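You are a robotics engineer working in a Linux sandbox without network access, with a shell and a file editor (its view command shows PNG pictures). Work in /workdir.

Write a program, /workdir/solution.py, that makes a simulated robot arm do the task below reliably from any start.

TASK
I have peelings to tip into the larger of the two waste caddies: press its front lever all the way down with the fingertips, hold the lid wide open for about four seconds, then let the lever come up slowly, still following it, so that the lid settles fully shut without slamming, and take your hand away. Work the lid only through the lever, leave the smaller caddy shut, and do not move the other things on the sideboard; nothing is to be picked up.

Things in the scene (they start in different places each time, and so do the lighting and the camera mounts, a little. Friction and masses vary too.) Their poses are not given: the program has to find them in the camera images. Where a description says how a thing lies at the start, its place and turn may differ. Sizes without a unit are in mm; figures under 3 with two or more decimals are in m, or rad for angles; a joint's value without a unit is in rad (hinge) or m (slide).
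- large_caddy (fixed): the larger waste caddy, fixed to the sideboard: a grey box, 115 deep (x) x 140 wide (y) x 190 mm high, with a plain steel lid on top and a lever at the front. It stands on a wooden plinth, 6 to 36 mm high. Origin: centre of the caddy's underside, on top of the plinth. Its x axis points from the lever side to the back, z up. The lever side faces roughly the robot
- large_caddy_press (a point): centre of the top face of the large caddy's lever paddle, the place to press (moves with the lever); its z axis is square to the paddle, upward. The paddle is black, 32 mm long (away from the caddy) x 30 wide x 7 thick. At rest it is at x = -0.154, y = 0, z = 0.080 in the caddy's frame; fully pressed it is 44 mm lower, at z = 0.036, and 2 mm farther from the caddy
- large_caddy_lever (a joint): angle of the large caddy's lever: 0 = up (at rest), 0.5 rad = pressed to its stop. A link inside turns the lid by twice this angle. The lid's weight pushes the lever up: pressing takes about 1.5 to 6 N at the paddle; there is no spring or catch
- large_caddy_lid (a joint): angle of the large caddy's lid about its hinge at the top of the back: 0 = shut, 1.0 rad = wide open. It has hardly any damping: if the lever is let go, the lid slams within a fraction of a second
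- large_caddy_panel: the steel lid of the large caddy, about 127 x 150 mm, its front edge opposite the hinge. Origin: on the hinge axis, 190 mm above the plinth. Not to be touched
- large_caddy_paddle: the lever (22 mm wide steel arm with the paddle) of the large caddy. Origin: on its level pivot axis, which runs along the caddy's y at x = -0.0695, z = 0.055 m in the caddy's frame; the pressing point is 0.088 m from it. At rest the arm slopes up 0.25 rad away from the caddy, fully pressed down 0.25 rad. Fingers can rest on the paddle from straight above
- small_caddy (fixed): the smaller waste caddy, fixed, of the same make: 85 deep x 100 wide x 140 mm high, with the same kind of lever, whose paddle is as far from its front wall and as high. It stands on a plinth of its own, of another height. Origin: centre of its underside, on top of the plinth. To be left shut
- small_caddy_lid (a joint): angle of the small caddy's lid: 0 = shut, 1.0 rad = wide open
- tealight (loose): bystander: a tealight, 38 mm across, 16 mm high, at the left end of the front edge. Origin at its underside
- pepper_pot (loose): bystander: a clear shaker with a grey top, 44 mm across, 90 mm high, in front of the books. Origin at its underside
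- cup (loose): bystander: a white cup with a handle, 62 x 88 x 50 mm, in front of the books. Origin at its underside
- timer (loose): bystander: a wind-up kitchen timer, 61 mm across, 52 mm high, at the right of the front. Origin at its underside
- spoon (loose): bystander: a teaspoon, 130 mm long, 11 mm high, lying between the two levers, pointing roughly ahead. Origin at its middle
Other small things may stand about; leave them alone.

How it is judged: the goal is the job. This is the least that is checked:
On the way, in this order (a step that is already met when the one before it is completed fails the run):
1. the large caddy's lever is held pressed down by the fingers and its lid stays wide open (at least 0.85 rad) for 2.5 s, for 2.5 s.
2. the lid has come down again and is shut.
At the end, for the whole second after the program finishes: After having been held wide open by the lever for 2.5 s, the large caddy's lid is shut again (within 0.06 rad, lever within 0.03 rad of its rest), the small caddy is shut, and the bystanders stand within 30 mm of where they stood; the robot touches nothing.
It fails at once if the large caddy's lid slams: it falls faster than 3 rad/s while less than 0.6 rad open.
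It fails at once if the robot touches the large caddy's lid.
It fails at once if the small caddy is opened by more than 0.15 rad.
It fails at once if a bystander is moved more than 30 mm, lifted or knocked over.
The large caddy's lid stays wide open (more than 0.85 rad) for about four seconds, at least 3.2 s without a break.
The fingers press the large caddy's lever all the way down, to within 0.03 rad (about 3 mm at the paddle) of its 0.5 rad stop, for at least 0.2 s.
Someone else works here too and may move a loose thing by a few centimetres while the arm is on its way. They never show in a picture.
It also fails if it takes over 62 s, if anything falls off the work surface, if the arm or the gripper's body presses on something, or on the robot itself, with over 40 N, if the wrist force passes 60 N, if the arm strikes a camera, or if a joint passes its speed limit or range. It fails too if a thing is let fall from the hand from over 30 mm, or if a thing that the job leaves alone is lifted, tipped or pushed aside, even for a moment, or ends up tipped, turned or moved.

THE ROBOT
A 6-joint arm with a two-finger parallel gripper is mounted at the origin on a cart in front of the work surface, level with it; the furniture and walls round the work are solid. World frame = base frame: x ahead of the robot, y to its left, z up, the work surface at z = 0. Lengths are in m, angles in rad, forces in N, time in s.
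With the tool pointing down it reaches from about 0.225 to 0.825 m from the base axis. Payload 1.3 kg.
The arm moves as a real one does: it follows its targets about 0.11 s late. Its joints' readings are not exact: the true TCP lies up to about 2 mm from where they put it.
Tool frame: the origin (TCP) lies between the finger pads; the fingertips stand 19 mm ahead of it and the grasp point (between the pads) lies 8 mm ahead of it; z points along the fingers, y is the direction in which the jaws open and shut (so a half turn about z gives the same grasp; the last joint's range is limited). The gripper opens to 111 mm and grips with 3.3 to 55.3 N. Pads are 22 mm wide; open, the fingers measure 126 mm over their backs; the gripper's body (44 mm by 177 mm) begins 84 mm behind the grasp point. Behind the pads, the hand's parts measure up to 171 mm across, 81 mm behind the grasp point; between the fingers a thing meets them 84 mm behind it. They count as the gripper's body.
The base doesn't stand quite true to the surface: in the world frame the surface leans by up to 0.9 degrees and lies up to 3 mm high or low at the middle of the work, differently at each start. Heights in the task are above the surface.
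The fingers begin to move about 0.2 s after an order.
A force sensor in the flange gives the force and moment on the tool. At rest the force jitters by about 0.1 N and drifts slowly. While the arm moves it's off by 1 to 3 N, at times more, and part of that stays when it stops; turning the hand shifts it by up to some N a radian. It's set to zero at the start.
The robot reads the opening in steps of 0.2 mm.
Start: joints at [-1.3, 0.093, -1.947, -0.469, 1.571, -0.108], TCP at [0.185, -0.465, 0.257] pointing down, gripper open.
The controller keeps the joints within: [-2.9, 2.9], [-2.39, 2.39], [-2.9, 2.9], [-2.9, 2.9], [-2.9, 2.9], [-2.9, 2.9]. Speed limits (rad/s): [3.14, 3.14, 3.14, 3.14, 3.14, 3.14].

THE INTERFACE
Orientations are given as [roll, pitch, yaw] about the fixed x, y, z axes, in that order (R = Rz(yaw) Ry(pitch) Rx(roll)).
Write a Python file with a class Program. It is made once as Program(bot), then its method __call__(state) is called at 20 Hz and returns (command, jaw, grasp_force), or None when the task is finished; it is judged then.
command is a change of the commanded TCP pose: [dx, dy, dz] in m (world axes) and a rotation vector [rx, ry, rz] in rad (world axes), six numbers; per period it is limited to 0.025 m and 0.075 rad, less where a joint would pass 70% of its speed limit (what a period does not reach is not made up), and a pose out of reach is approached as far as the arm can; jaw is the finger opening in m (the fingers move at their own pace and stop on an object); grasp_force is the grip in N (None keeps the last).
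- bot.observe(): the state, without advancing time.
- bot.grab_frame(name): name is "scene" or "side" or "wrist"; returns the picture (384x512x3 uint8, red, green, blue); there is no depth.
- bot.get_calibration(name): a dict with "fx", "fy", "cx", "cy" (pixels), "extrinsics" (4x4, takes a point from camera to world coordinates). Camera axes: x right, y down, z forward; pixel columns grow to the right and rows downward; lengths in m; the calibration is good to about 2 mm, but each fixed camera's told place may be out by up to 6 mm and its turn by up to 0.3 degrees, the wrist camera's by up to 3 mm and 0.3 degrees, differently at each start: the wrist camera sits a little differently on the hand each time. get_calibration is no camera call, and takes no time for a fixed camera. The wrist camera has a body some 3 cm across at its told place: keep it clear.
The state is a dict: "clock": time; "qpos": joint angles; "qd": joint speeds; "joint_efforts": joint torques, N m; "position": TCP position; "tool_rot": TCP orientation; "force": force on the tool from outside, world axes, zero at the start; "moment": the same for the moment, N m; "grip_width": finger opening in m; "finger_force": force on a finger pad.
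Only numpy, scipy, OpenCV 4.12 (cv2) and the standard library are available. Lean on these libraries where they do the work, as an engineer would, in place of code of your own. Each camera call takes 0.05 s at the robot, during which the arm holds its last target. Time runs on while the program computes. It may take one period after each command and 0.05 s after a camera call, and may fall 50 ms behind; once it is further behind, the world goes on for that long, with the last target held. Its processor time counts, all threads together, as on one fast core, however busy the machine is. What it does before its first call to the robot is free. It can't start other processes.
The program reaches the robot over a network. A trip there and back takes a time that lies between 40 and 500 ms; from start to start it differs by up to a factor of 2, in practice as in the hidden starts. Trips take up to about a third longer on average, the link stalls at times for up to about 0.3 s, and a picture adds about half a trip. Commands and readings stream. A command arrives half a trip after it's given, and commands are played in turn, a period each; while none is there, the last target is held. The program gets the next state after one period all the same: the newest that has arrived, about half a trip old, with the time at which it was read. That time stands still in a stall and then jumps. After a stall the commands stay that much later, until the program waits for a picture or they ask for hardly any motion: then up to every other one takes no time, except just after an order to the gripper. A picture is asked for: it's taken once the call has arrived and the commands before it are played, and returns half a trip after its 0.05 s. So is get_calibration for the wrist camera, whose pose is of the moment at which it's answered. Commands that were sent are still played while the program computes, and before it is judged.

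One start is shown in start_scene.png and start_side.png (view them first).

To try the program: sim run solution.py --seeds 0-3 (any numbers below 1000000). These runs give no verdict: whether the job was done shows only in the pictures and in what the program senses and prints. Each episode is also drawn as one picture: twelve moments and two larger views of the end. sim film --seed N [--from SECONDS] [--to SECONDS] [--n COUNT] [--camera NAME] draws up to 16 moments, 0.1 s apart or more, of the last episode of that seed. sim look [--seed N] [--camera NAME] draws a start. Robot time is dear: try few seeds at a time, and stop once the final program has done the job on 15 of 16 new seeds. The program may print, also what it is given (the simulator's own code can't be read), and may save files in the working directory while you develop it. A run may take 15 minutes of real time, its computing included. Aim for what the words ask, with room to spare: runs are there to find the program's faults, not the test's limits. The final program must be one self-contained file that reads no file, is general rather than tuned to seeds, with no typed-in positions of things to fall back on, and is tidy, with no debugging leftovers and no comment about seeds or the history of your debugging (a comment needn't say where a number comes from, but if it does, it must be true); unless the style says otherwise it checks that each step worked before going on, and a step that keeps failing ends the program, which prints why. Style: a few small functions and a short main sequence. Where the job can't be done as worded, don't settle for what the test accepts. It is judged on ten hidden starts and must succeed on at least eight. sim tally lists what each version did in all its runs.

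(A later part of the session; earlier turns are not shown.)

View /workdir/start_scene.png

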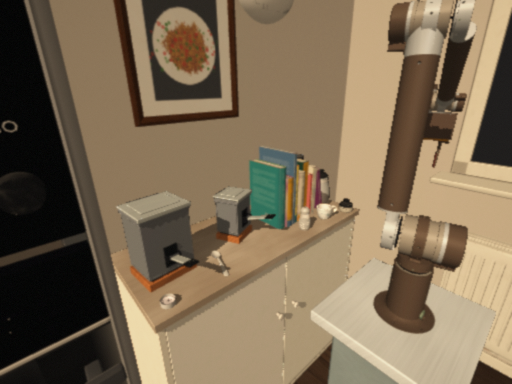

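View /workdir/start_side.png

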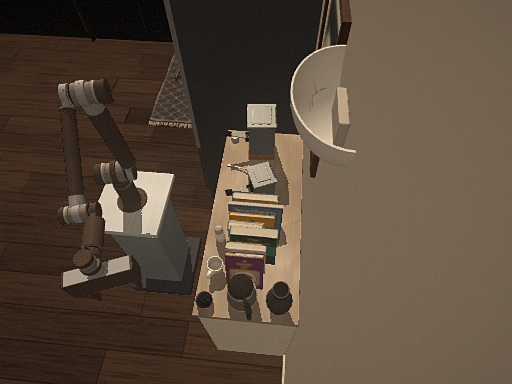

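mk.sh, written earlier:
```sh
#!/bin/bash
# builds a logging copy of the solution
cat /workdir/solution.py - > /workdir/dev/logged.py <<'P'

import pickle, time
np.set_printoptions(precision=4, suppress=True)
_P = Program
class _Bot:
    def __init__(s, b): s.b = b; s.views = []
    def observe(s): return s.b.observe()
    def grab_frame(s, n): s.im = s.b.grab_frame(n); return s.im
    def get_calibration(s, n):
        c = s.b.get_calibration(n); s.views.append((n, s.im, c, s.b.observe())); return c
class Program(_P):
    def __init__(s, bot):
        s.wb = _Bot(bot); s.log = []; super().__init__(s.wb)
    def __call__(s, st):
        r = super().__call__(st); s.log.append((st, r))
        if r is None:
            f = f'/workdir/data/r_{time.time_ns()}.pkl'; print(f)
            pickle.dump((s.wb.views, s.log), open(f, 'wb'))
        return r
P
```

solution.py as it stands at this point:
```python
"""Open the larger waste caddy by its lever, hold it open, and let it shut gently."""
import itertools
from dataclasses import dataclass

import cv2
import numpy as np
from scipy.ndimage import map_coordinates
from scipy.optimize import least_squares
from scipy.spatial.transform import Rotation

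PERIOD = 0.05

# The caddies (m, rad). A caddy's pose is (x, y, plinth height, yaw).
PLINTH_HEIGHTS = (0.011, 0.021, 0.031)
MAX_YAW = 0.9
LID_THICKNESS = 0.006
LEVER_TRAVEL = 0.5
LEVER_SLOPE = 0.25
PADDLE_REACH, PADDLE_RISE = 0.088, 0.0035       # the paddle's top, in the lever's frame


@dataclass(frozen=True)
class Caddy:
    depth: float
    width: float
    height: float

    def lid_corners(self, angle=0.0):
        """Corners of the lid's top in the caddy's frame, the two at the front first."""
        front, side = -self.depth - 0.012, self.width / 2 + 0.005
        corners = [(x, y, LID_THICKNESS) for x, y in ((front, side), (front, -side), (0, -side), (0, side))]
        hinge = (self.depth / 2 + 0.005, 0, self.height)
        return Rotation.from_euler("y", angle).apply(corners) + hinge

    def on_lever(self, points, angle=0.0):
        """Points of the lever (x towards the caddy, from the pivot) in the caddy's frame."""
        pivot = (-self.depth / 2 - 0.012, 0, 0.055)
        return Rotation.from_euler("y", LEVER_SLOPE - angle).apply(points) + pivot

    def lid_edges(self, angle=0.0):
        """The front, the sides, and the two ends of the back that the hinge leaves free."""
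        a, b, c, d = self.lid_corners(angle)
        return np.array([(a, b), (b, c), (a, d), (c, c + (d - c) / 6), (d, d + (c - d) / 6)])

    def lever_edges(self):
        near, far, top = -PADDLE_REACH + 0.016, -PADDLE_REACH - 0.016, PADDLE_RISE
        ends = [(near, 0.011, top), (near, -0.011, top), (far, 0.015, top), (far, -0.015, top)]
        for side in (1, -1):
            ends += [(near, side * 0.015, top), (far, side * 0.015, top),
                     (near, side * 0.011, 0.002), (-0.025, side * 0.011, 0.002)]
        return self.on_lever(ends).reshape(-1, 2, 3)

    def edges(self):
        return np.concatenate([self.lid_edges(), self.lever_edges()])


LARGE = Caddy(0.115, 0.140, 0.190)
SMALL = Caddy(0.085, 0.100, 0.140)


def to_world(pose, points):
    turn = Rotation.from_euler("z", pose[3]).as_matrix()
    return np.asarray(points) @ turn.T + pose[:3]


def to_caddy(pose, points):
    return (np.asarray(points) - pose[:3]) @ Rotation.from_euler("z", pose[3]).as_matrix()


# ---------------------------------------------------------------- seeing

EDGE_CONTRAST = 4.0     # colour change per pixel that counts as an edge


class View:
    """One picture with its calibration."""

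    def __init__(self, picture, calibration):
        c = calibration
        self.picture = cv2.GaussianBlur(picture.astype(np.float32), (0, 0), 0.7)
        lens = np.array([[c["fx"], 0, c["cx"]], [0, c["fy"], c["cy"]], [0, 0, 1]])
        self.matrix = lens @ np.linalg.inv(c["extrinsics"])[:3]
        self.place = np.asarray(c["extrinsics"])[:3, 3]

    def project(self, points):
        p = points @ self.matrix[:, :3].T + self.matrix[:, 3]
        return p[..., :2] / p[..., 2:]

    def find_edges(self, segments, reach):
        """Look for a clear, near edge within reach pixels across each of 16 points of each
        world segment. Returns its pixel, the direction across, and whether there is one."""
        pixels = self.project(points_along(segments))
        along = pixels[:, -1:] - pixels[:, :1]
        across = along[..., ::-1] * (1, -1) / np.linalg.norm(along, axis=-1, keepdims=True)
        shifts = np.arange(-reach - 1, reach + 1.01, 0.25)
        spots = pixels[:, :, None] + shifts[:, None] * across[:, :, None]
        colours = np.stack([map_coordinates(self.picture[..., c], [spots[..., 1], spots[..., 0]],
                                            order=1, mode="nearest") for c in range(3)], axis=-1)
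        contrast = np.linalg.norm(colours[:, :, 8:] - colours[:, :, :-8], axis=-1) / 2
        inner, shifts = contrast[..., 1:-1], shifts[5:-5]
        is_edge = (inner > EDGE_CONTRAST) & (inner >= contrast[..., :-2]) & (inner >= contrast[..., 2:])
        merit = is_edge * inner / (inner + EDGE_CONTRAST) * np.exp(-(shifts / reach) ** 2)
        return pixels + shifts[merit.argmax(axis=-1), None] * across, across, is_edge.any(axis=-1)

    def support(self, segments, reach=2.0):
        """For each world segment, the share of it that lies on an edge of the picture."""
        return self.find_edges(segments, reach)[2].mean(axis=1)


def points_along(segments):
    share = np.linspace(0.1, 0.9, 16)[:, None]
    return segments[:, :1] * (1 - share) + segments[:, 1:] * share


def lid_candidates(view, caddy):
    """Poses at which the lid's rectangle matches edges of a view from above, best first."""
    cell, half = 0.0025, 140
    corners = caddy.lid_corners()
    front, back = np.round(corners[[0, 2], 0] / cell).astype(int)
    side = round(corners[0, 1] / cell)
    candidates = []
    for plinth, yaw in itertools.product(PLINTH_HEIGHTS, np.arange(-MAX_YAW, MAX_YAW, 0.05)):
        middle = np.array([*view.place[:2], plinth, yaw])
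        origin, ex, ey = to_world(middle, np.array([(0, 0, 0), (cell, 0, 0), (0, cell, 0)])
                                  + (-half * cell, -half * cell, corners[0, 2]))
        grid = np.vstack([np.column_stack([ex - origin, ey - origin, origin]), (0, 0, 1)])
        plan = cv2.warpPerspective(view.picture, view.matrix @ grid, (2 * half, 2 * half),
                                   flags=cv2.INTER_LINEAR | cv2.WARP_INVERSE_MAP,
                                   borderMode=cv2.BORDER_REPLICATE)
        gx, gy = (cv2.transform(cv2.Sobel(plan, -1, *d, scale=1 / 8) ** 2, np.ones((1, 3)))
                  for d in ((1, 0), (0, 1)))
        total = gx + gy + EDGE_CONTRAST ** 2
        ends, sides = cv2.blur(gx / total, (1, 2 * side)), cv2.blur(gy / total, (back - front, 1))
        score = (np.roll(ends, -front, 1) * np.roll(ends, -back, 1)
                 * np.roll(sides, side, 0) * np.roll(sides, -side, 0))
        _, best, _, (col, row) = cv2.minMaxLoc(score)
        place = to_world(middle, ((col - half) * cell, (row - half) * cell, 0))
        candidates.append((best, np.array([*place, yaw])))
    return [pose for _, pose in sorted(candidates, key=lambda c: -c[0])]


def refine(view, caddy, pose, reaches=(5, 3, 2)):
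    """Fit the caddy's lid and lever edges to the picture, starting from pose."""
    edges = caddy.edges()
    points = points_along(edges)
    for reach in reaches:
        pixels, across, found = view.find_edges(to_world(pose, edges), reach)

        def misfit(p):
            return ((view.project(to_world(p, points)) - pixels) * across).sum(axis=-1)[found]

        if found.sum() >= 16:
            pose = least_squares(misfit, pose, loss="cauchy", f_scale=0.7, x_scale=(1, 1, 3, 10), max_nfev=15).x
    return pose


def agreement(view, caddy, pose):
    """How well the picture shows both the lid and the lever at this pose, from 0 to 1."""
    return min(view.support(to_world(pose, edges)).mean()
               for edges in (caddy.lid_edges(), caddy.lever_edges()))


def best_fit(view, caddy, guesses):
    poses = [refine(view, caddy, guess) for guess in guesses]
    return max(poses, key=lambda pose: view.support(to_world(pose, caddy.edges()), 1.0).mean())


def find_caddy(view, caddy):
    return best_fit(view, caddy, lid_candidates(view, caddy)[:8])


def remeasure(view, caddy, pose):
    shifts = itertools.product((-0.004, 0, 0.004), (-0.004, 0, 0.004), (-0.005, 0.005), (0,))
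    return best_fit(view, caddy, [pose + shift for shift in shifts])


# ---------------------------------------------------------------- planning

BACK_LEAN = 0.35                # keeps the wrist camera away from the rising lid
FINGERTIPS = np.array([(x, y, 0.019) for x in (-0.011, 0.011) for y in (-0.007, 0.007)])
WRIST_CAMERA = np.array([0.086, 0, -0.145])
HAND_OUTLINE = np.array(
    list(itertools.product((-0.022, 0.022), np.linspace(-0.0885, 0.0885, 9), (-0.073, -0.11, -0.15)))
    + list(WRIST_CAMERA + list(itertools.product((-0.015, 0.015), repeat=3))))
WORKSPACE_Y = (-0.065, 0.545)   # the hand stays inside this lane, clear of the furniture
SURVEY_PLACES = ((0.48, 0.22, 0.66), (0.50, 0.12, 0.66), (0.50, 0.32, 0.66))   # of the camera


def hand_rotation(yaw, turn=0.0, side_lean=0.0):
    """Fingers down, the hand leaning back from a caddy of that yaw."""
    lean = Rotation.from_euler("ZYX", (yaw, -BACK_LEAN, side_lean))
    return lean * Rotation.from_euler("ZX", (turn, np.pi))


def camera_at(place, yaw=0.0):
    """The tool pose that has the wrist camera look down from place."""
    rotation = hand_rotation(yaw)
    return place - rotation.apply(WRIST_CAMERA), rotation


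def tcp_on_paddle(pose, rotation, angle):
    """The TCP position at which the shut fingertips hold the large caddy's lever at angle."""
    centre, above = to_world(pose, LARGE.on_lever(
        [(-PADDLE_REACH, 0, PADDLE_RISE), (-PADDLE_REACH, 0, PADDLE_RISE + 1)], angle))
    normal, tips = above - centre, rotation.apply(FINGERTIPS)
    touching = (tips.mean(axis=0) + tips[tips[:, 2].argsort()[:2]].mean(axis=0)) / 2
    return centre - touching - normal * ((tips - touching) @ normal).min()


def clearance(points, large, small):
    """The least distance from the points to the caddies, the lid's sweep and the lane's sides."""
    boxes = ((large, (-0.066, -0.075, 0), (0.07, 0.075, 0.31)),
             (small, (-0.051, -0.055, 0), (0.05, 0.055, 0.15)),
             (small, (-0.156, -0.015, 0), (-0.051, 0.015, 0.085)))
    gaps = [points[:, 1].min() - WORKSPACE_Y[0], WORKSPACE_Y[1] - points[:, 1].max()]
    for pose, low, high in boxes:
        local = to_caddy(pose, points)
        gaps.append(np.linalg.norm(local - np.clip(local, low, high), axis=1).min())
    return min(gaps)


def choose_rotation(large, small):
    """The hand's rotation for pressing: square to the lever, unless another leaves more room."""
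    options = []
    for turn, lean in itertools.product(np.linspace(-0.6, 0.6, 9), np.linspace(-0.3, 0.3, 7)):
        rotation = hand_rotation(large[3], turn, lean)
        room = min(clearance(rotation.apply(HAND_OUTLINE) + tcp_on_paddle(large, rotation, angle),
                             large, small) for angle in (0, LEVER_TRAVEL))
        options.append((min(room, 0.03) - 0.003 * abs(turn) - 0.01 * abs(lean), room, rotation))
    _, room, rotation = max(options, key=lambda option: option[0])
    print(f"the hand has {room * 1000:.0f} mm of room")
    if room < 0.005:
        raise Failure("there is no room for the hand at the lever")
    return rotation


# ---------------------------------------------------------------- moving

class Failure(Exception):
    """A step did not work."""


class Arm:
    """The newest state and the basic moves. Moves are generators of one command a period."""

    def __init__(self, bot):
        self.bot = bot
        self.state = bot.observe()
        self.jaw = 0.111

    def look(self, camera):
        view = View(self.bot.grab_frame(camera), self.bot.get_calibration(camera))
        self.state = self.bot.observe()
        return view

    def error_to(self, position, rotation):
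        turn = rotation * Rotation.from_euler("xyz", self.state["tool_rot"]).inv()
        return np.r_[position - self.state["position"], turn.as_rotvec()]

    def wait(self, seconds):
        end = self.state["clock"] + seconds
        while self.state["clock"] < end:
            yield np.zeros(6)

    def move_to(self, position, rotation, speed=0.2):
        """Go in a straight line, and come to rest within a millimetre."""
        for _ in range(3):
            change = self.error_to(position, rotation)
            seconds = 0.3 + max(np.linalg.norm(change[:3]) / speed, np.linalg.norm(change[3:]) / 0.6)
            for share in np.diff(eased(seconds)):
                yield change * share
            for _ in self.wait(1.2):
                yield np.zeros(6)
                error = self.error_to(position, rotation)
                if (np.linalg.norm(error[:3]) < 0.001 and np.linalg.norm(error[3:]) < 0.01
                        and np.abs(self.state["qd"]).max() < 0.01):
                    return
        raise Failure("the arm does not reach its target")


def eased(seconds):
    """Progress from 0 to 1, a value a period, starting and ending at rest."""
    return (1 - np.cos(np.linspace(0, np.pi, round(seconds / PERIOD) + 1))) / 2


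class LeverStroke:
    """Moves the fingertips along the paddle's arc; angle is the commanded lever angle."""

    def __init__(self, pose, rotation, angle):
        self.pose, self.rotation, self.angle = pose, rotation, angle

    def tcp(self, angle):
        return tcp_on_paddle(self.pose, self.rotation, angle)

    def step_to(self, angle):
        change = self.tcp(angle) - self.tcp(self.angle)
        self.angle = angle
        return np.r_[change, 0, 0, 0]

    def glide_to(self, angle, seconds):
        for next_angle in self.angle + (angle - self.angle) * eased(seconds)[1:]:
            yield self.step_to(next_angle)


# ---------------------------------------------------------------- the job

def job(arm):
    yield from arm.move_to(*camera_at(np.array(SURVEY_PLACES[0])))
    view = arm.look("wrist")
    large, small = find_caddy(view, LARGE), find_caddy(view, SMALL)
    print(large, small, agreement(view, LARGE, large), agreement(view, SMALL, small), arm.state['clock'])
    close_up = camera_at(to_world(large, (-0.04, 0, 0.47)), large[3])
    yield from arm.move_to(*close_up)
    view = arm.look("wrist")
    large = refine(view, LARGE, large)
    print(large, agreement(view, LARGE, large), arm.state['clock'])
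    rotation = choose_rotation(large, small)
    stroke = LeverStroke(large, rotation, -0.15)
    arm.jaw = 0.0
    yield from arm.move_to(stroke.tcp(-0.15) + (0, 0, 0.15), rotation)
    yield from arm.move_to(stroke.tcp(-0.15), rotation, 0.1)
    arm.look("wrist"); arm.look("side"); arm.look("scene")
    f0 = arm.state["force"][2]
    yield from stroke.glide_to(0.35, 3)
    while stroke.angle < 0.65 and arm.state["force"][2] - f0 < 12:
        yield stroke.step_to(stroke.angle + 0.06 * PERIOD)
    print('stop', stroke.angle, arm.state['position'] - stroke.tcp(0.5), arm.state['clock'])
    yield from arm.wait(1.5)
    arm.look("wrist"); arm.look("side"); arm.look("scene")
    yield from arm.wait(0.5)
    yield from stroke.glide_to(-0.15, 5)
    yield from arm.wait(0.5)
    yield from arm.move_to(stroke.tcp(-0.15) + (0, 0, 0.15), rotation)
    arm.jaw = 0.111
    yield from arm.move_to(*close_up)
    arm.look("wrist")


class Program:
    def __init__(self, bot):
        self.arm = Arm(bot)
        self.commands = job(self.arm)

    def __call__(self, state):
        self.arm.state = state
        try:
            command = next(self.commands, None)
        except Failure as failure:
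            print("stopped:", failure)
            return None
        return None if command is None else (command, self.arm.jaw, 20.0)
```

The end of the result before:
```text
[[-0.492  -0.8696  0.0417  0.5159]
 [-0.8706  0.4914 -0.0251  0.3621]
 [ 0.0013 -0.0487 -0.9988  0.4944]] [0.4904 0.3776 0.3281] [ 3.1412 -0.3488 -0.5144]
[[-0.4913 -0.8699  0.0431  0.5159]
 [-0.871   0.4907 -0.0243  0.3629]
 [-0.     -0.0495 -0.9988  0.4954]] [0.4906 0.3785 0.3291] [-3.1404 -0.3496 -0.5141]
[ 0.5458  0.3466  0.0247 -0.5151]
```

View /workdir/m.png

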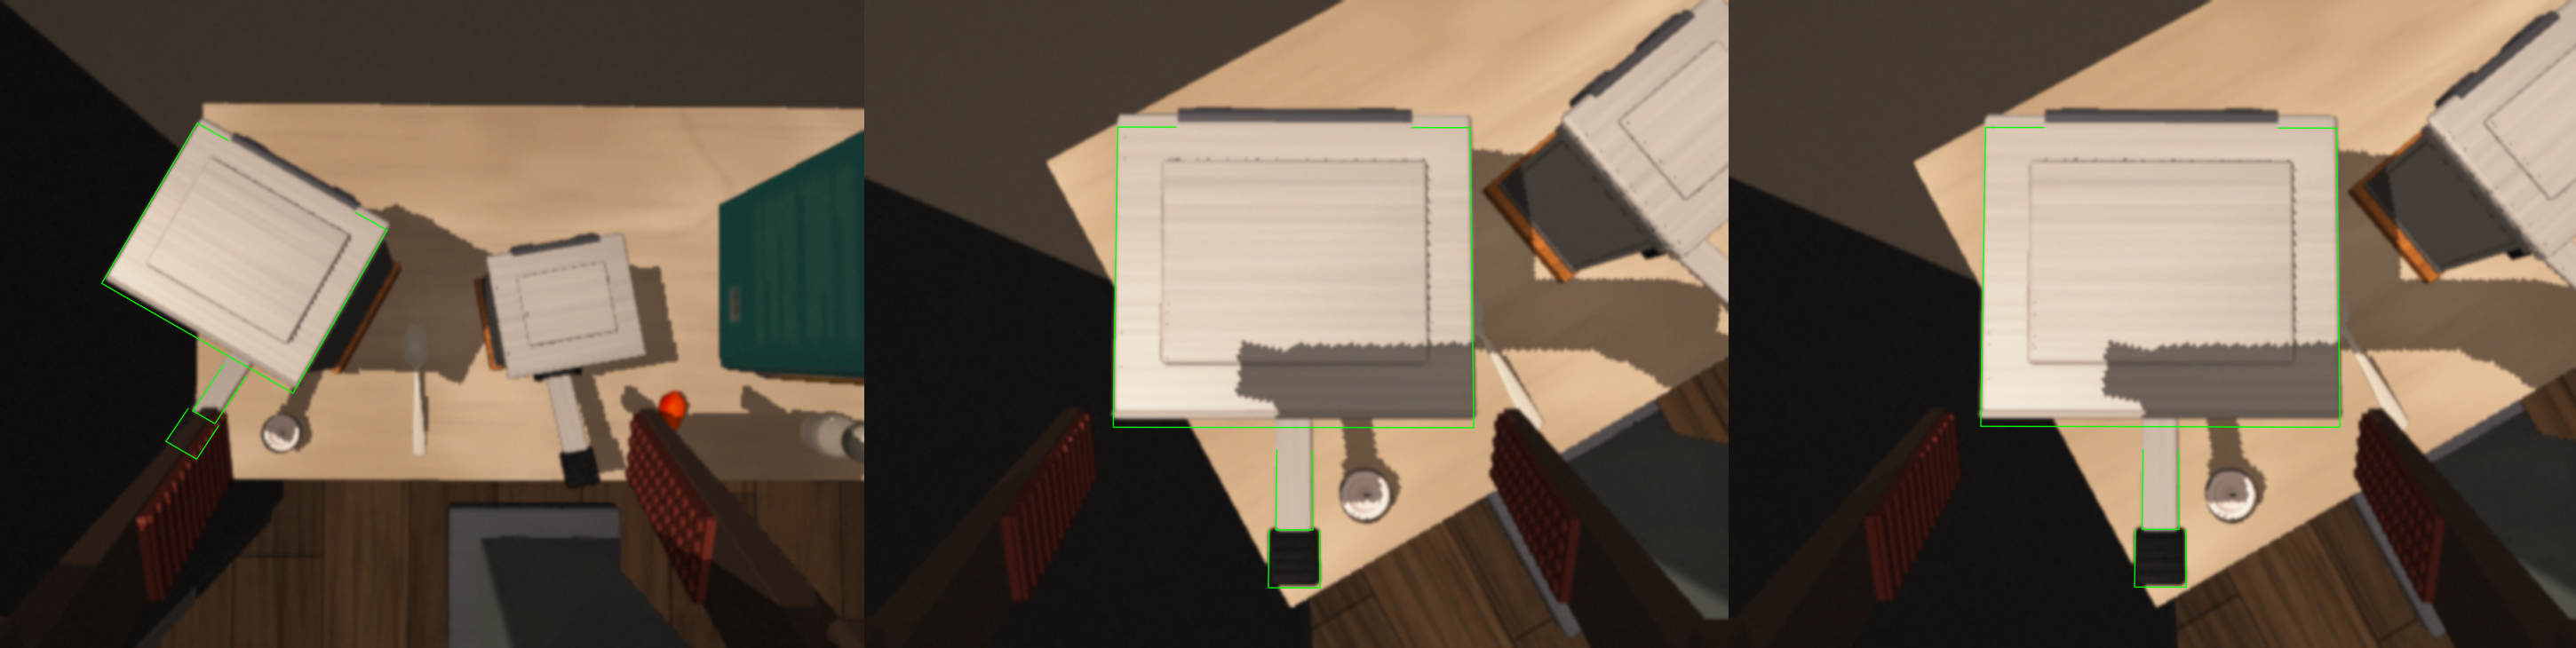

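```bash
cd /workdir; cat > solution.py <<'E'
"""Open the larger waste caddy by its lever, hold it open, and let it shut gently.

The wrist camera finds the caddies by fitting their edges. The shut fingertips then follow
the paddle's arc down until the force sensor feels the stop, and follow it up again.
Units: m, rad, N, s. A caddy's pose is (x, y, plinth height, yaw).
"""
import itertools
from dataclasses import dataclass

import cv2
import numpy as np
from scipy.ndimage import map_coordinates
from scipy.optimize import least_squares
from scipy.spatial.transform import Rotation

PERIOD = 0.05


class Failure(Exception):
    """A step did not work."""


def require(condition, reason):
    if not condition:
        raise Failure(reason)


# ---------------------------------------------------------------- the caddies

PLINTH_HEIGHTS = (0.011, 0.021, 0.031)          # tried in the search
YAWS = np.arange(-0.9, 0.91, 0.05)
LID_OPEN, LID_THICKNESS = 1.0, 0.006
LEVER_TRAVEL, LEVER_SLOPE = 0.5, 0.25
PADDLE_REACH, PADDLE_RISE = 0.088, 0.0035       # the paddle's top, in the lever's frame


@dataclass(frozen=True)
class Caddy:
    """A caddy's shape. Points, and edges as pairs of points, are in the caddy's frame."""
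    depth: float
    width: float
    height: float

    def lid_corners(self, angle=0.0):
        """The corners of the lid's top, the two at the front first."""
        front, side = -self.depth - 0.012, self.width / 2 + 0.005
        corners = [(x, y, LID_THICKNESS)
                   for x, y in ((front, side), (front, -side), (0, -side), (0, side))]
        hinge = (self.depth / 2 + 0.005, 0, self.height)
        return Rotation.from_euler("y", angle).apply(corners) + hinge

    def lid_edges(self, angle=0.0):
        """The front, the sides, and the two ends of the back that the hinge leaves free."""
        a, b, c, d = self.lid_corners(angle)
        return np.array([(a, b), (b, c), (a, d), (c, c + (d - c) / 6), (d, d + (c - d) / 6)])

    def on_lever(self, points, angle=0.0):
        """Place points that are given from the lever's pivot, x towards the caddy."""
        pivot = (-self.depth / 2 - 0.012, 0, 0.055)
        return Rotation.from_euler("y", LEVER_SLOPE - angle).apply(points) + pivot

    def lever_edges(self):
        """The paddle's ends and sides, and the sides of the steel arm."""
        near, far, top = -PADDLE_REACH + 0.016, -PADDLE_REACH - 0.016, PADDLE_RISE
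        ends = [(near, 0.011, top), (near, -0.011, top), (far, 0.015, top), (far, -0.015, top)]
        for side in (1, -1):
            ends += [(near, side * 0.015, top), (far, side * 0.015, top),
                     (near, side * 0.011, 0.002), (-0.025, side * 0.011, 0.002)]
        return self.on_lever(ends).reshape(-1, 2, 3)

    def edges(self):
        return np.concatenate([self.lid_edges(), self.lever_edges()])


LARGE = Caddy(0.115, 0.140, 0.190)
SMALL = Caddy(0.085, 0.100, 0.140)


def to_world(pose, points):
    return np.asarray(points) @ Rotation.from_euler("z", pose[3]).as_matrix().T + pose[:3]


def to_caddy(pose, points):
    return (np.asarray(points) - pose[:3]) @ Rotation.from_euler("z", pose[3]).as_matrix()


# ---------------------------------------------------------------- seeing

FAINT_EDGE, CLEAR_EDGE = 4.0, 12.0              # colour change per pixel


def points_along(edges):
    share = np.linspace(0.1, 0.9, 16)[:, None]
    return edges[:, :1] * (1 - share) + edges[:, 1:] * share


class View:
    """One picture with its calibration."""

    def __init__(self, picture, calibration):
        c = calibration
        self.picture = cv2.GaussianBlur(picture.astype(np.float32), (0, 0), 0.7)
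        lens = np.array([[c["fx"], 0, c["cx"]], [0, c["fy"], c["cy"]], [0, 0, 1]])
        self.matrix = lens @ np.linalg.inv(c["extrinsics"])[:3]
        self.place = np.asarray(c["extrinsics"])[:3, 3]

    def project(self, points):
        p = points @ self.matrix[:, :3].T + self.matrix[:, 3]
        return p[..., :2] / p[..., 2:]

    def match(self, edges, pose, reach):
        """Look across the model's edges, up to reach pixels, for clear and near picture edges.
        Returns, for each point looked from: the pixel found, the direction across, and the
        merit of the match (0 if there is none)."""
        pixels = self.project(to_world(pose, points_along(edges)))
        along = pixels[:, -1:] - pixels[:, :1]
        across = along[..., ::-1] * (1, -1) / np.linalg.norm(along, axis=-1, keepdims=True)
        shifts = np.arange(-reach - 1.25, reach + 1.26, 0.25)
        spots = pixels[:, :, None] + shifts[:, None] * across[:, :, None]
        colours = np.stack([map_coordinates(self.picture[..., c], [spots[..., 1], spots[..., 0]],
                                            order=1, mode="nearest") for c in range(3)], axis=-1)
        slope = np.linalg.norm(colours[:, :, 8:] - colours[:, :, :-8], axis=-1) / 2
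        contrast, shifts = slope[..., 1:-1], shifts[5:-5]
        is_edge = (contrast > FAINT_EDGE) & (contrast >= np.maximum(slope[..., :-2], slope[..., 2:]))
        merit = is_edge * contrast / (contrast + CLEAR_EDGE) * np.exp(-0.5 * (shifts / reach) ** 2)
        return pixels + shifts[merit.argmax(axis=-1), None] * across, across, merit.max(axis=-1)

    def support(self, edges, pose, reach=2.0):
        """The share of the model's edges that the picture shows."""
        return (self.match(edges, pose, reach)[2] > 0).mean()


def lid_candidates(view, caddy, count=8):
    """The poses at which the lid's rectangle best matches a view from above."""
    cell, half = 0.0025, 140
    corners = caddy.lid_corners()
    front, back = np.round(corners[[0, 2], 0] / cell).astype(int)
    side = round(corners[0, 1] / cell)
    candidates = []
    for plinth, yaw in itertools.product(PLINTH_HEIGHTS, YAWS):
        middle = np.array([*view.place[:2], plinth, yaw])
        origin, ex, ey = to_world(middle, np.array([(0, 0, 0), (cell, 0, 0), (0, cell, 0)])
                                  + (-half * cell, -half * cell, corners[0, 2]))
        grid = np.vstack([np.column_stack([ex - origin, ey - origin, origin]), (0, 0, 1)])
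        plan = cv2.warpPerspective(view.picture, view.matrix @ grid, (2 * half, 2 * half),
                                   flags=cv2.INTER_LINEAR | cv2.WARP_INVERSE_MAP,
                                   borderMode=cv2.BORDER_REPLICATE)
        gx, gy = (cv2.transform(cv2.Sobel(plan, -1, *axis, scale=1 / 8) ** 2, np.ones((1, 3)))
                  for axis in ((1, 0), (0, 1)))
        total = gx + gy + FAINT_EDGE * CLEAR_EDGE
        ends, sides = cv2.blur(gx / total, (1, 2 * side)), cv2.blur(gy / total, (back - front, 1))
        score = (np.roll(ends, -front, 1) * np.roll(ends, -back, 1)
                 * np.roll(sides, side, 0) * np.roll(sides, -side, 0))
        _, best, _, (col, row) = cv2.minMaxLoc(score)
        place = to_world(middle, ((col - half) * cell, (row - half) * cell, 0))
        candidates.append((best, np.array([*place, yaw])))
    return [pose for _, pose in sorted(candidates, key=lambda c: -c[0])[:count]]


def refine(view, edges, pose, free):
    """Adjust the first `free` numbers of the pose until the edges lie on the picture's."""
    points, fixed = points_along(edges), pose[free:]
    for reach in (5, 3, 2):
        pixels, across, merit = view.match(edges, pose, reach)

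        def misfit(values):
            offsets = view.project(to_world(np.r_[values, fixed], points)) - pixels
            return ((offsets * across).sum(axis=-1) * merit).ravel()

        fit = least_squares(misfit, pose[:free], loss="cauchy", f_scale=0.5, max_nfev=10)
        pose = np.r_[fit.x, fixed]
    return pose


def best_fit(view, edges, guesses, free=4):
    poses = [refine(view, edges, guess, free) for guess in guesses]
    return max(poses, key=lambda pose: view.match(edges, pose, 1.5)[2].mean())


def around(pose):
    return [pose + (dx, dy, 0, 0) for dx, dy in itertools.product((-0.005, 0, 0.005), repeat=2)]


# ---------------------------------------------------------------- placing the hand

BACK_LEAN = 0.35                # keeps the wrist camera away from the rising lid
LANE = (-0.065, 0.545)          # limits of y for the hand, clear of the furniture on both sides

# Parts of the hand, in the tool's frame.
FINGERTIPS = np.array([(x, y, 0.019) for x in (-0.011, 0.011) for y in (-0.007, 0.007)])
WRIST_CAMERA = np.array([0.086, 0, -0.145])
HAND_OUTLINE = np.vstack([
    list(itertools.product((-0.022, 0.022), np.linspace(-0.0885, 0.0885, 9), (-0.073, -0.11, -0.15))),
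    WRIST_CAMERA + list(itertools.product((-0.015, 0.015), repeat=3))])


def hand_rotation(yaw, turn=0.0, side_lean=0.0):
    """Fingers down, the hand leaning back from a caddy of that yaw."""
    lean = Rotation.from_euler("ZYX", (yaw, -BACK_LEAN, side_lean))
    return lean * Rotation.from_euler("ZX", (turn, np.pi))


def camera_at(place, yaw=0.0):
    """The tool pose that has the wrist camera look down from place."""
    rotation = hand_rotation(yaw)
    return place - rotation.apply(WRIST_CAMERA), rotation


def tcp_on_paddle(pose, rotation, angle):
    """The TCP position at which the shut fingertips hold the large caddy's lever at angle."""
    centre, above = to_world(pose, LARGE.on_lever(
        [(-PADDLE_REACH, 0, PADDLE_RISE), (-PADDLE_REACH, 0, PADDLE_RISE + 1)], angle))
    normal, tips = above - centre, rotation.apply(FINGERTIPS)
    low_edge = tips[tips[:, 2].argsort()[:2]].mean(axis=0)
    touching = (tips.mean(axis=0) + low_edge) / 2
    return centre - touching - normal * ((tips - touching) @ normal).min()


def clearance(points, large, small):
    """The least distance from the points to anything the hand must not touch."""
    boxes = ((large, (-0.066, -0.075, 0), (0.07, 0.075, 0.31)),       # with its lid's sweep
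             (small, (-0.051, -0.055, 0), (0.05, 0.055, 0.15)),
             (small, (-0.156, -0.015, 0), (-0.051, 0.015, 0.085)))    # its lever
    gaps = [points[:, 1].min() - LANE[0], LANE[1] - points[:, 1].max()]
    for pose, low, high in boxes:
        local = to_caddy(pose, points)
        gaps.append(np.linalg.norm(local - np.clip(local, low, high), axis=1).min())
    return min(gaps)


def choose_rotation(large, small):
    """The hand's rotation for pressing: square to the lever, unless another leaves more room."""
    options = []
    for turn, lean in itertools.product(np.linspace(-0.6, 0.6, 9), np.linspace(-0.3, 0.3, 7)):
        rotation = hand_rotation(large[3], turn, lean)
        room = min(clearance(rotation.apply(HAND_OUTLINE) + tcp_on_paddle(large, rotation, angle),
                             large, small) for angle in (0, LEVER_TRAVEL))
        options.append((min(room, 0.03) - 0.003 * abs(turn) - 0.01 * abs(lean), room, rotation))
    _, room, rotation = max(options, key=lambda option: option[0])
    require(room > 0.005, "there is no room for the hand at the lever")
    print(f"the hand has {room * 1000:.0f} mm of room at the lever")
    return rotation


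# ---------------------------------------------------------------- moving

JAW_OPEN, JAW_SHUT, GRIP = 0.111, 0.0, 20.0
BUMP_FORCE = 25.0


def periods(seconds):
    """Time as a share of seconds, from 0 to 1, a value a period."""
    return np.linspace(0, 1, round(seconds / PERIOD) + 1)


class Arm:
    """The newest state and the basic moves. Moves are generators of one command a period."""

    def __init__(self, bot):
        self.bot = bot
        self.state = bot.observe()
        self.jaw = JAW_OPEN

    def look(self, camera):
        view = View(self.bot.grab_frame(camera), self.bot.get_calibration(camera))
        self.state = self.bot.observe()
        return view

    def error_to(self, position, rotation):
        turn = rotation * Rotation.from_euler("xyz", self.state["tool_rot"]).inv()
        return np.r_[position - self.state["position"], turn.as_rotvec()]

    def wait_until(self, clock):
        while self.state["clock"] < clock:
            yield np.zeros(6)

    def move_to(self, position, rotation, speed=0.2):
        """Go in a straight line and come to rest there."""
        for _ in range(3):
            change = self.error_to(position, rotation)
            seconds = 0.3 + max(np.linalg.norm(change[:3]) / speed, np.linalg.norm(change[3:]) / 0.6)
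            for share in np.diff(-np.cos(np.pi * periods(seconds)) / 2):
                require(np.linalg.norm(self.state["force"]) < BUMP_FORCE, "the hand bumped into something")
                yield change * share
            for command in self.wait_until(self.state["clock"] + 1.2):
                yield command
                error = self.error_to(position, rotation)
                if (np.linalg.norm(error[:3]) < 0.0015 and np.linalg.norm(error[3:]) < 0.01
                        and np.abs(self.state["qd"]).max() < 0.01):
                    return
        raise Failure("the arm does not reach its target")


class Stroke:
    """The fingertips' path along the paddle's arc; angle is the lever angle last commanded."""

    def __init__(self, pose, rotation, angle):
        self.pose, self.rotation, self.angle = pose, rotation, angle

    def tcp(self, angle):
        return tcp_on_paddle(self.pose, self.rotation, angle)

    def angle_at(self, position):
        """The lever angle that goes with the height of this TCP position."""
        angles = np.linspace(0.8, -0.3, 12)
        return np.interp(position[2], [self.tcp(angle)[2] for angle in angles], angles)

    def step_to(self, angle):
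        change = self.tcp(angle) - self.tcp(self.angle)
        self.angle = angle
        return np.r_[change, 0, 0, 0]


# ---------------------------------------------------------------- the steps

SURVEY_PLACES = np.array([(0.48, 0.22, 0.66), (0.50, 0.12, 0.66), (0.50, 0.32, 0.66)])   # of the camera
CLOSE_UP = (-0.04, 0, 0.47)     # the camera's place in the large caddy's frame
LIFT = (0, 0, 0.14)             # from the start of the stroke to where the paddle is looked at
START_ANGLE = -0.2              # the stroke starts this far short of the paddle
PRESS_SPEED = 0.1               # of the lever
STOP_FORCE = 3.5                # the rise in force that marks the stop
STOP_TOLERANCE = 0.15           # how far the stop may be from where the camera puts it
HOLD_TIME = 2.7                 # with the ends of both strokes, about four seconds wide open
RELEASE_TIME = 6.5
LAST_RETRY = 35.0               # a later retry would not finish in time


def find_caddies(arm):
    for place in SURVEY_PLACES:
        yield from arm.move_to(*camera_at(place))
        view = arm.look("wrist")
        large, small = (best_fit(view, c.edges(), lid_candidates(view, c)) for c in (LARGE, SMALL))
        seen = min(view.support(LARGE.edges(), large, 3), view.support(SMALL.edges(), small, 3))
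        if seen > 0.6 and np.linalg.norm(large[:2] - small[:2]) > 0.1:
            return large, small
    raise Failure("the two caddies were not found")


def measure_lid(arm, pose):
    """The large caddy's pose from a close look at its shut lid."""
    yield from arm.move_to(*camera_at(to_world(pose, CLOSE_UP), pose[3]))
    view = arm.look("wrist")
    pose = best_fit(view, LARGE.lid_edges(), around(pose))
    require(view.support(LARGE.lid_edges(), pose) > 0.6, "the large lid is not seen lying shut")
    return pose


def reach_paddle(arm, pose, rotation):
    """Look at the paddle from above, and bring the shut fingertips just over it."""
    arm.jaw = JAW_SHUT
    yield from arm.move_to(tcp_on_paddle(pose, rotation, START_ANGLE) + LIFT, rotation)
    view = arm.look("wrist")
    pose = best_fit(view, LARGE.lever_edges(), around(pose), free=2)
    require(view.support(LARGE.lever_edges(), pose) > 0.4, "the lever is not where the lid puts it")
    stroke = Stroke(pose, rotation, START_ANGLE)
    yield from arm.move_to(stroke.tcp(START_ANGLE), rotation, speed=0.1)
    require(arm.state["grip_width"] < 0.005, "the fingers did not shut")
    return stroke


def press(arm, stroke):
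    """Push the lever down until the hand stalls against a rising force."""
    forces, heights = [], []
    while stroke.angle < LEVER_TRAVEL + STOP_TOLERANCE + 0.06:
        forces.append(arm.state["force"][2])
        heights.append(arm.state["position"][2])
        angle = stroke.angle_at(arm.state["position"])
        if angle > LEVER_TRAVEL - STOP_TOLERANCE:
            rise = forces[-1] - np.median(forces[-30:])
            stalled = heights[-3] - heights[-1] < PRESS_SPEED * PADDLE_REACH * PERIOD
            if rise > STOP_FORCE and stalled:
                print(f"the lever is at its stop, {forces[-1] - forces[0]:.1f} N, "
                      f"{(angle - LEVER_TRAVEL) * PADDLE_REACH * 1000:+.1f} mm from the expected depth")
                return
        require(forces[-1] - forces[0] < 18, "the lever is blocked")
        yield stroke.step_to(stroke.angle + PRESS_SPEED * PERIOD)
    raise Failure("the lever's stop was not felt")


def hold(arm, pose, shut_views):
    """Keep still, and check that a fixed camera now shows the lid standing open."""
    end = arm.state["clock"] + HOLD_TIME
    edges = LARGE.lid_edges(LID_OPEN)[:3]
    gain = max(arm.look(camera).support(edges, pose, 4) - shut.support(edges, pose, 4)
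               for camera, shut in shut_views.items())
    yield from arm.wait_until(end)
    require(gain > 0.2, "the lid is not seen standing open")


def release(arm, stroke):
    """Follow the lever up, ever more slowly, until clear of it; then lift the hand."""
    progress = np.sin(np.pi / 2 * periods(RELEASE_TIME)[1:])
    for angle in stroke.angle + (START_ANGLE - stroke.angle) * progress:
        yield stroke.step_to(angle)
    yield from arm.wait_until(arm.state["clock"] + 0.3)
    yield from arm.move_to(stroke.tcp(START_ANGLE) + LIFT, stroke.rotation)


def work_lever(arm, pose, rotation, shut_views):
    """Press, hold and release; the lever is let up gently even if a check has failed."""
    for attempt in range(2):
        stroke = yield from reach_paddle(arm, pose, rotation)
        problem = None
        try:
            yield from press(arm, stroke)
            yield from hold(arm, pose, shut_views)
        except Failure as failure:
            problem = failure
        yield from release(arm, stroke)
        if problem is None:
            return
        if attempt == 1 or arm.state["clock"] > LAST_RETRY:
            raise problem
        print("trying again:", problem)


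def job(arm):
    shut_views = {camera: arm.look(camera) for camera in ("scene", "side")}
    large, small = yield from find_caddies(arm)
    large = yield from measure_lid(arm, large)
    print("large caddy:", large.round(3), " small caddy:", small.round(3))
    yield from work_lever(arm, large, choose_rotation(large, small), shut_views)
    arm.jaw = JAW_OPEN
    after = yield from measure_lid(arm, large)
    yield from arm.move_to(*camera_at(SURVEY_PLACES[0]))
    require(abs(after[2] - large[2]) < 0.003, "the lid has not come fully down")
    print("done: the lid is shut again and the hand is away")


class Program:
    def __init__(self, bot):
        self.arm = Arm(bot)
        self.commands = job(self.arm)

    def __call__(self, state):
        self.arm.state = state
        try:
            command = next(self.commands, None)
        except Failure as failure:
            print("stopped:", failure)
            return None
        return None if command is None else (command, self.arm.jaw, GRIP)
E
dev/mk.sh
cat > dev/rev.py <<'E'
import sys; sys.path.insert(0,'/workdir')
from solution import *
import pickle,glob
cv2.setNumThreads(1)
np.set_printoptions(precision=4,suppress=True,linewidth=200)
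def draw(v,items,f=1):
    im=cv2.resize(v.picture.clip(0,255).astype(np.uint8)[...,::-1],None,fx=f,fy=f,interpolation=cv2.INTER_CUBIC)
    for e in items:
        for a,b in ((v.project(e)+.5)*f-.5)*16: cv2.line(im,tuple(a.astype(int)),tuple(b.astype(int)),(0,255,0),1,cv2.LINE_AA,4)
    return im
rows=[]
for f in sys.argv[1:]:
    V,L=pickle.load(open(f,'rb')); W=[View(v[1],v[2]) for v in V]; print(f,[v[0] for v in V])
    l,s=(best_fit(W[2],c.edges(),lid_candidates(W[2],c)) for c in (LARGE,SMALL))
    p=best_fit(W[3],LARGE.lid_edges(),around(l)); q=best_fit(W[4],LARGE.lever_edges(),around(p),2); a=best_fit(W[-1],LARGE.lid_edges(),around(p))
    e=LARGE.lid_edges(1)[:3]
    print(' support survey %.2f %.2f lid %.2f lever %.2f'%(W[2].support(LARGE.edges(),l,3),W[2].support(SMALL.edges(),s,3),W[3].support(LARGE.lid_edges(),p),W[4].support(LARGE.lever_edges(),q)),
      'open',np.array([(W[5+i].support(e,p,4),W[i].support(e,p,4)) for i in (0,1)]).round(2).tolist())
    print(' survey-lid',(l-p)*1000,'lever-lid',(q-p)[:2]*1000,'after-lid',(a-p)*1000)
    t=np.array([st['clock'] for st,r in L]);P=np.array([st['position'] for st,r in L]);F=np.array([st['force'] for st,r in L]);z=P[:,2]
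    k=z.argmin(); zs=np.median(z[z<z[k]+.0008]); d=z-zs
    dur=lambda m: np.ptp(t[d<m])
    rel=np.where((t>t[d<.0008].max()-.2)&(d<.047))[0]; rel=rel[np.r_[True,np.diff(t[rel])>0.01]]
    v=np.diff(z[rel])/np.diff(t[rel])
    print(' at stop %.2f s, >0.85: %.2f s, peak rise %.0f mm/s, at shut %.0f mm/s, hold F'%(dur(.001),dur(.0066),v.max()*1e3,v[-8:].mean()*1e3),(np.median(F[d<.0008],axis=0)-F[np.argmax(d<.058)]).round(1))
    def crop(w,items,f=2.5):
        c=(w.project(to_world(p,(-.07,0,.16)))*f).astype(int); im=cv2.copyMakeBorder(draw(w,items,f),192,192,192,192,cv2.BORDER_CONSTANT); return im[c[1]:c[1]+384,c[0]+32:c[0]+352]
    rows.append(np.hstack([draw(W[2],[to_world(l,LARGE.edges()),to_world(s,SMALL.edges())]),draw(W[3],[to_world(p,LARGE.lid_edges())])[:,96:416],draw(W[4],[to_world(q,LARGE.lever_edges())])[:,80:432],crop(W[5],[to_world(p,e)]),crop(W[6],[to_world(p,e)])]))
cv2.imwrite('m.png',np.vstack(rows))
E
mkdir -p data/old; mv data/*.pkl data/old
for s in 146 114 134 131; do sim run dev/logged.py --seeds $s & done; wait; python3 dev/rev.py data/r_*
```

View /workdir/m.png

```text
seed 134: ran (37.27 s, 0.75 s of it while the program computed)
  peaks (forces smoothed over 0.04 s; joint_speed as a share of its limit): {'wrist_N': 15.13, 'joint_speed': 0.32}
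  printed:
    large caddy: [0.599 0.073 0.014 0.333]  small caddy: [0.652 0.316 0.024 0.091]
    the hand has 30 mm of room at the lever
    the lever is at its stop, 7.6 N, -5.8 mm from the expected depth
    done: the lid is shut again and the hand is away
    /workdir/data/r_1799220108573223132.pkl
seed 114: ran (34.57 s, 0.91 s of it while the program computed)
  peaks (forces smoothed over 0.04 s; joint_speed as a share of its limit): {'wrist_N': 19.6, 'joint_speed': 0.28}
  printed:
    large caddy: [ 0.614  0.129  0.004 -0.021]  small caddy: [0.511 0.357 0.003 0.027]
    the hand has 38 mm of room at the lever
    the lever is at its stop, 7.7 N, -9.4 mm from the expected depth
    done: the lid is shut again and the hand is away
    /workdir/data/r_1799220112824422605.pkl
seed 146: ran (35.35 s, 0.98 s of it while the program computed)
  peaks (forces smoothed over 0.04 s; joint_speed as a share of its limit): {'wrist_N': 12.7, 'joint_speed': 0.28}
  printed:
    large caddy: [ 0.581  0.336  0.006 -0.331]  small caddy: [0.549 0.023 0.007 0.29 ]
    the hand has 38 mm of room at the lever
    the lever is at its stop, 7.4 N, -7.8 mm from the expected depth
    done: the lid is shut again and the hand is away
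    /workdir/data/r_1799220113637342892.pkl
seed 134 drawn, picture: /workdir/pics/film_7_134.png
1 run
seed 131: ran (35.61 s, 1.26 s of it while the program computed)
  peaks (forces smoothed over 0.04 s; joint_speed as a share of its limit): {'wrist_N': 14.52, 'joint_speed': 0.28}
  printed:
    large caddy: [ 0.625  0.329  0.015 -0.371]  small caddy: [0.493 0.142 0.03  0.05 ]
    the hand has 38 mm of room at the lever
    the lever is at its stop, 7.9 N, -5.1 mm from the expected depth
    done: the lid is shut again and the hand is away
    /workdir/data/r_1799220118570574852.pkl
seed 146 drawn, picture: /workdir/pics/film_9_146.png
1 run
seed 114 drawn, picture: /workdir/pics/film_10_114.png
1 run
seed 131 drawn, picture: /workdir/pics/film_8_131.png
1 run
data/r_1799220108573223132.pkl ['scene', 'side', 'wrist', 'wrist', 'wrist', 'scene', 'side', 'wrist']
 support survey 1.00 1.00 lid 1.00 lever 1.00 open [[1.0, 0.04], [1.0, 0.9]]
 survey-lid [-1.4889 -2.2454  2.8215 -4.9325] lever-lid [-2.3972 -1.4395] after-lid [ 0.1582 -0.2845  0.0186 -0.2289]
 at stop 3.53 s, >0.85: 4.18 s, peak rise 29 mm/s, at shut 9 mm/s, hold F [-8.5  1.3 12.4]
data/r_1799220112824422605.pkl ['scene', 'side', 'wrist', 'wrist', 'wrist', 'scene', 'side', 'wrist']
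 support survey 1.00 1.00 lid 1.00 lever 0.71 open [[1.0, 0.06], [1.0, 0.62]]
 survey-lid [-4.1118 -0.0192  7.4631  4.7827] lever-lid [-4.651  -0.1358] after-lid [-0.1843 -0.1485 -0.5523 -1.3814]
 at stop 3.43 s, >0.85: 4.43 s, peak rise 22 mm/s, at shut 0 mm/s, hold F [-12.3  -4.1  13.9]
data/r_1799220113637342892.pkl ['scene', 'side', 'wrist', 'wrist', 'wrist', 'scene', 'side', 'wrist']
 support survey 0.95 0.99 lid 1.00 lever 0.72 open [[0.69, 0.04], [1.0, 0.54]]
 survey-lid [ 0.675  -1.0782 -3.1952  4.0855] lever-lid [ 0.356  -3.6702] after-lid [-0.6488 -0.9463  1.6444  4.7648]
 at stop 3.69 s, >0.85: 4.49 s, peak rise 25 mm/s, at shut 3 mm/s, hold F [-4.9 -4.7 11.7]
data/r_1799220118570574852.pkl ['scene', 'side', 'wrist', 'wrist', 'wrist', 'scene', 'side', 'wrist']
 support survey 1.00 0.99 lid 1.00 lever 0.66 open [[1.0, 0.0], [1.0, 0.6]]
 survey-lid [-2.0235  2.0903  2.8325  4.0845] lever-lid [-3.2882  0.7011] after-lid [-0.2435 -0.1249 -1.0496 -1.8105]
 at stop 3.68 s, >0.85: 4.53 s, peak rise 29 mm/s, at shut 2 mm/s, hold F [-6.8 -5.2 12. ]
```

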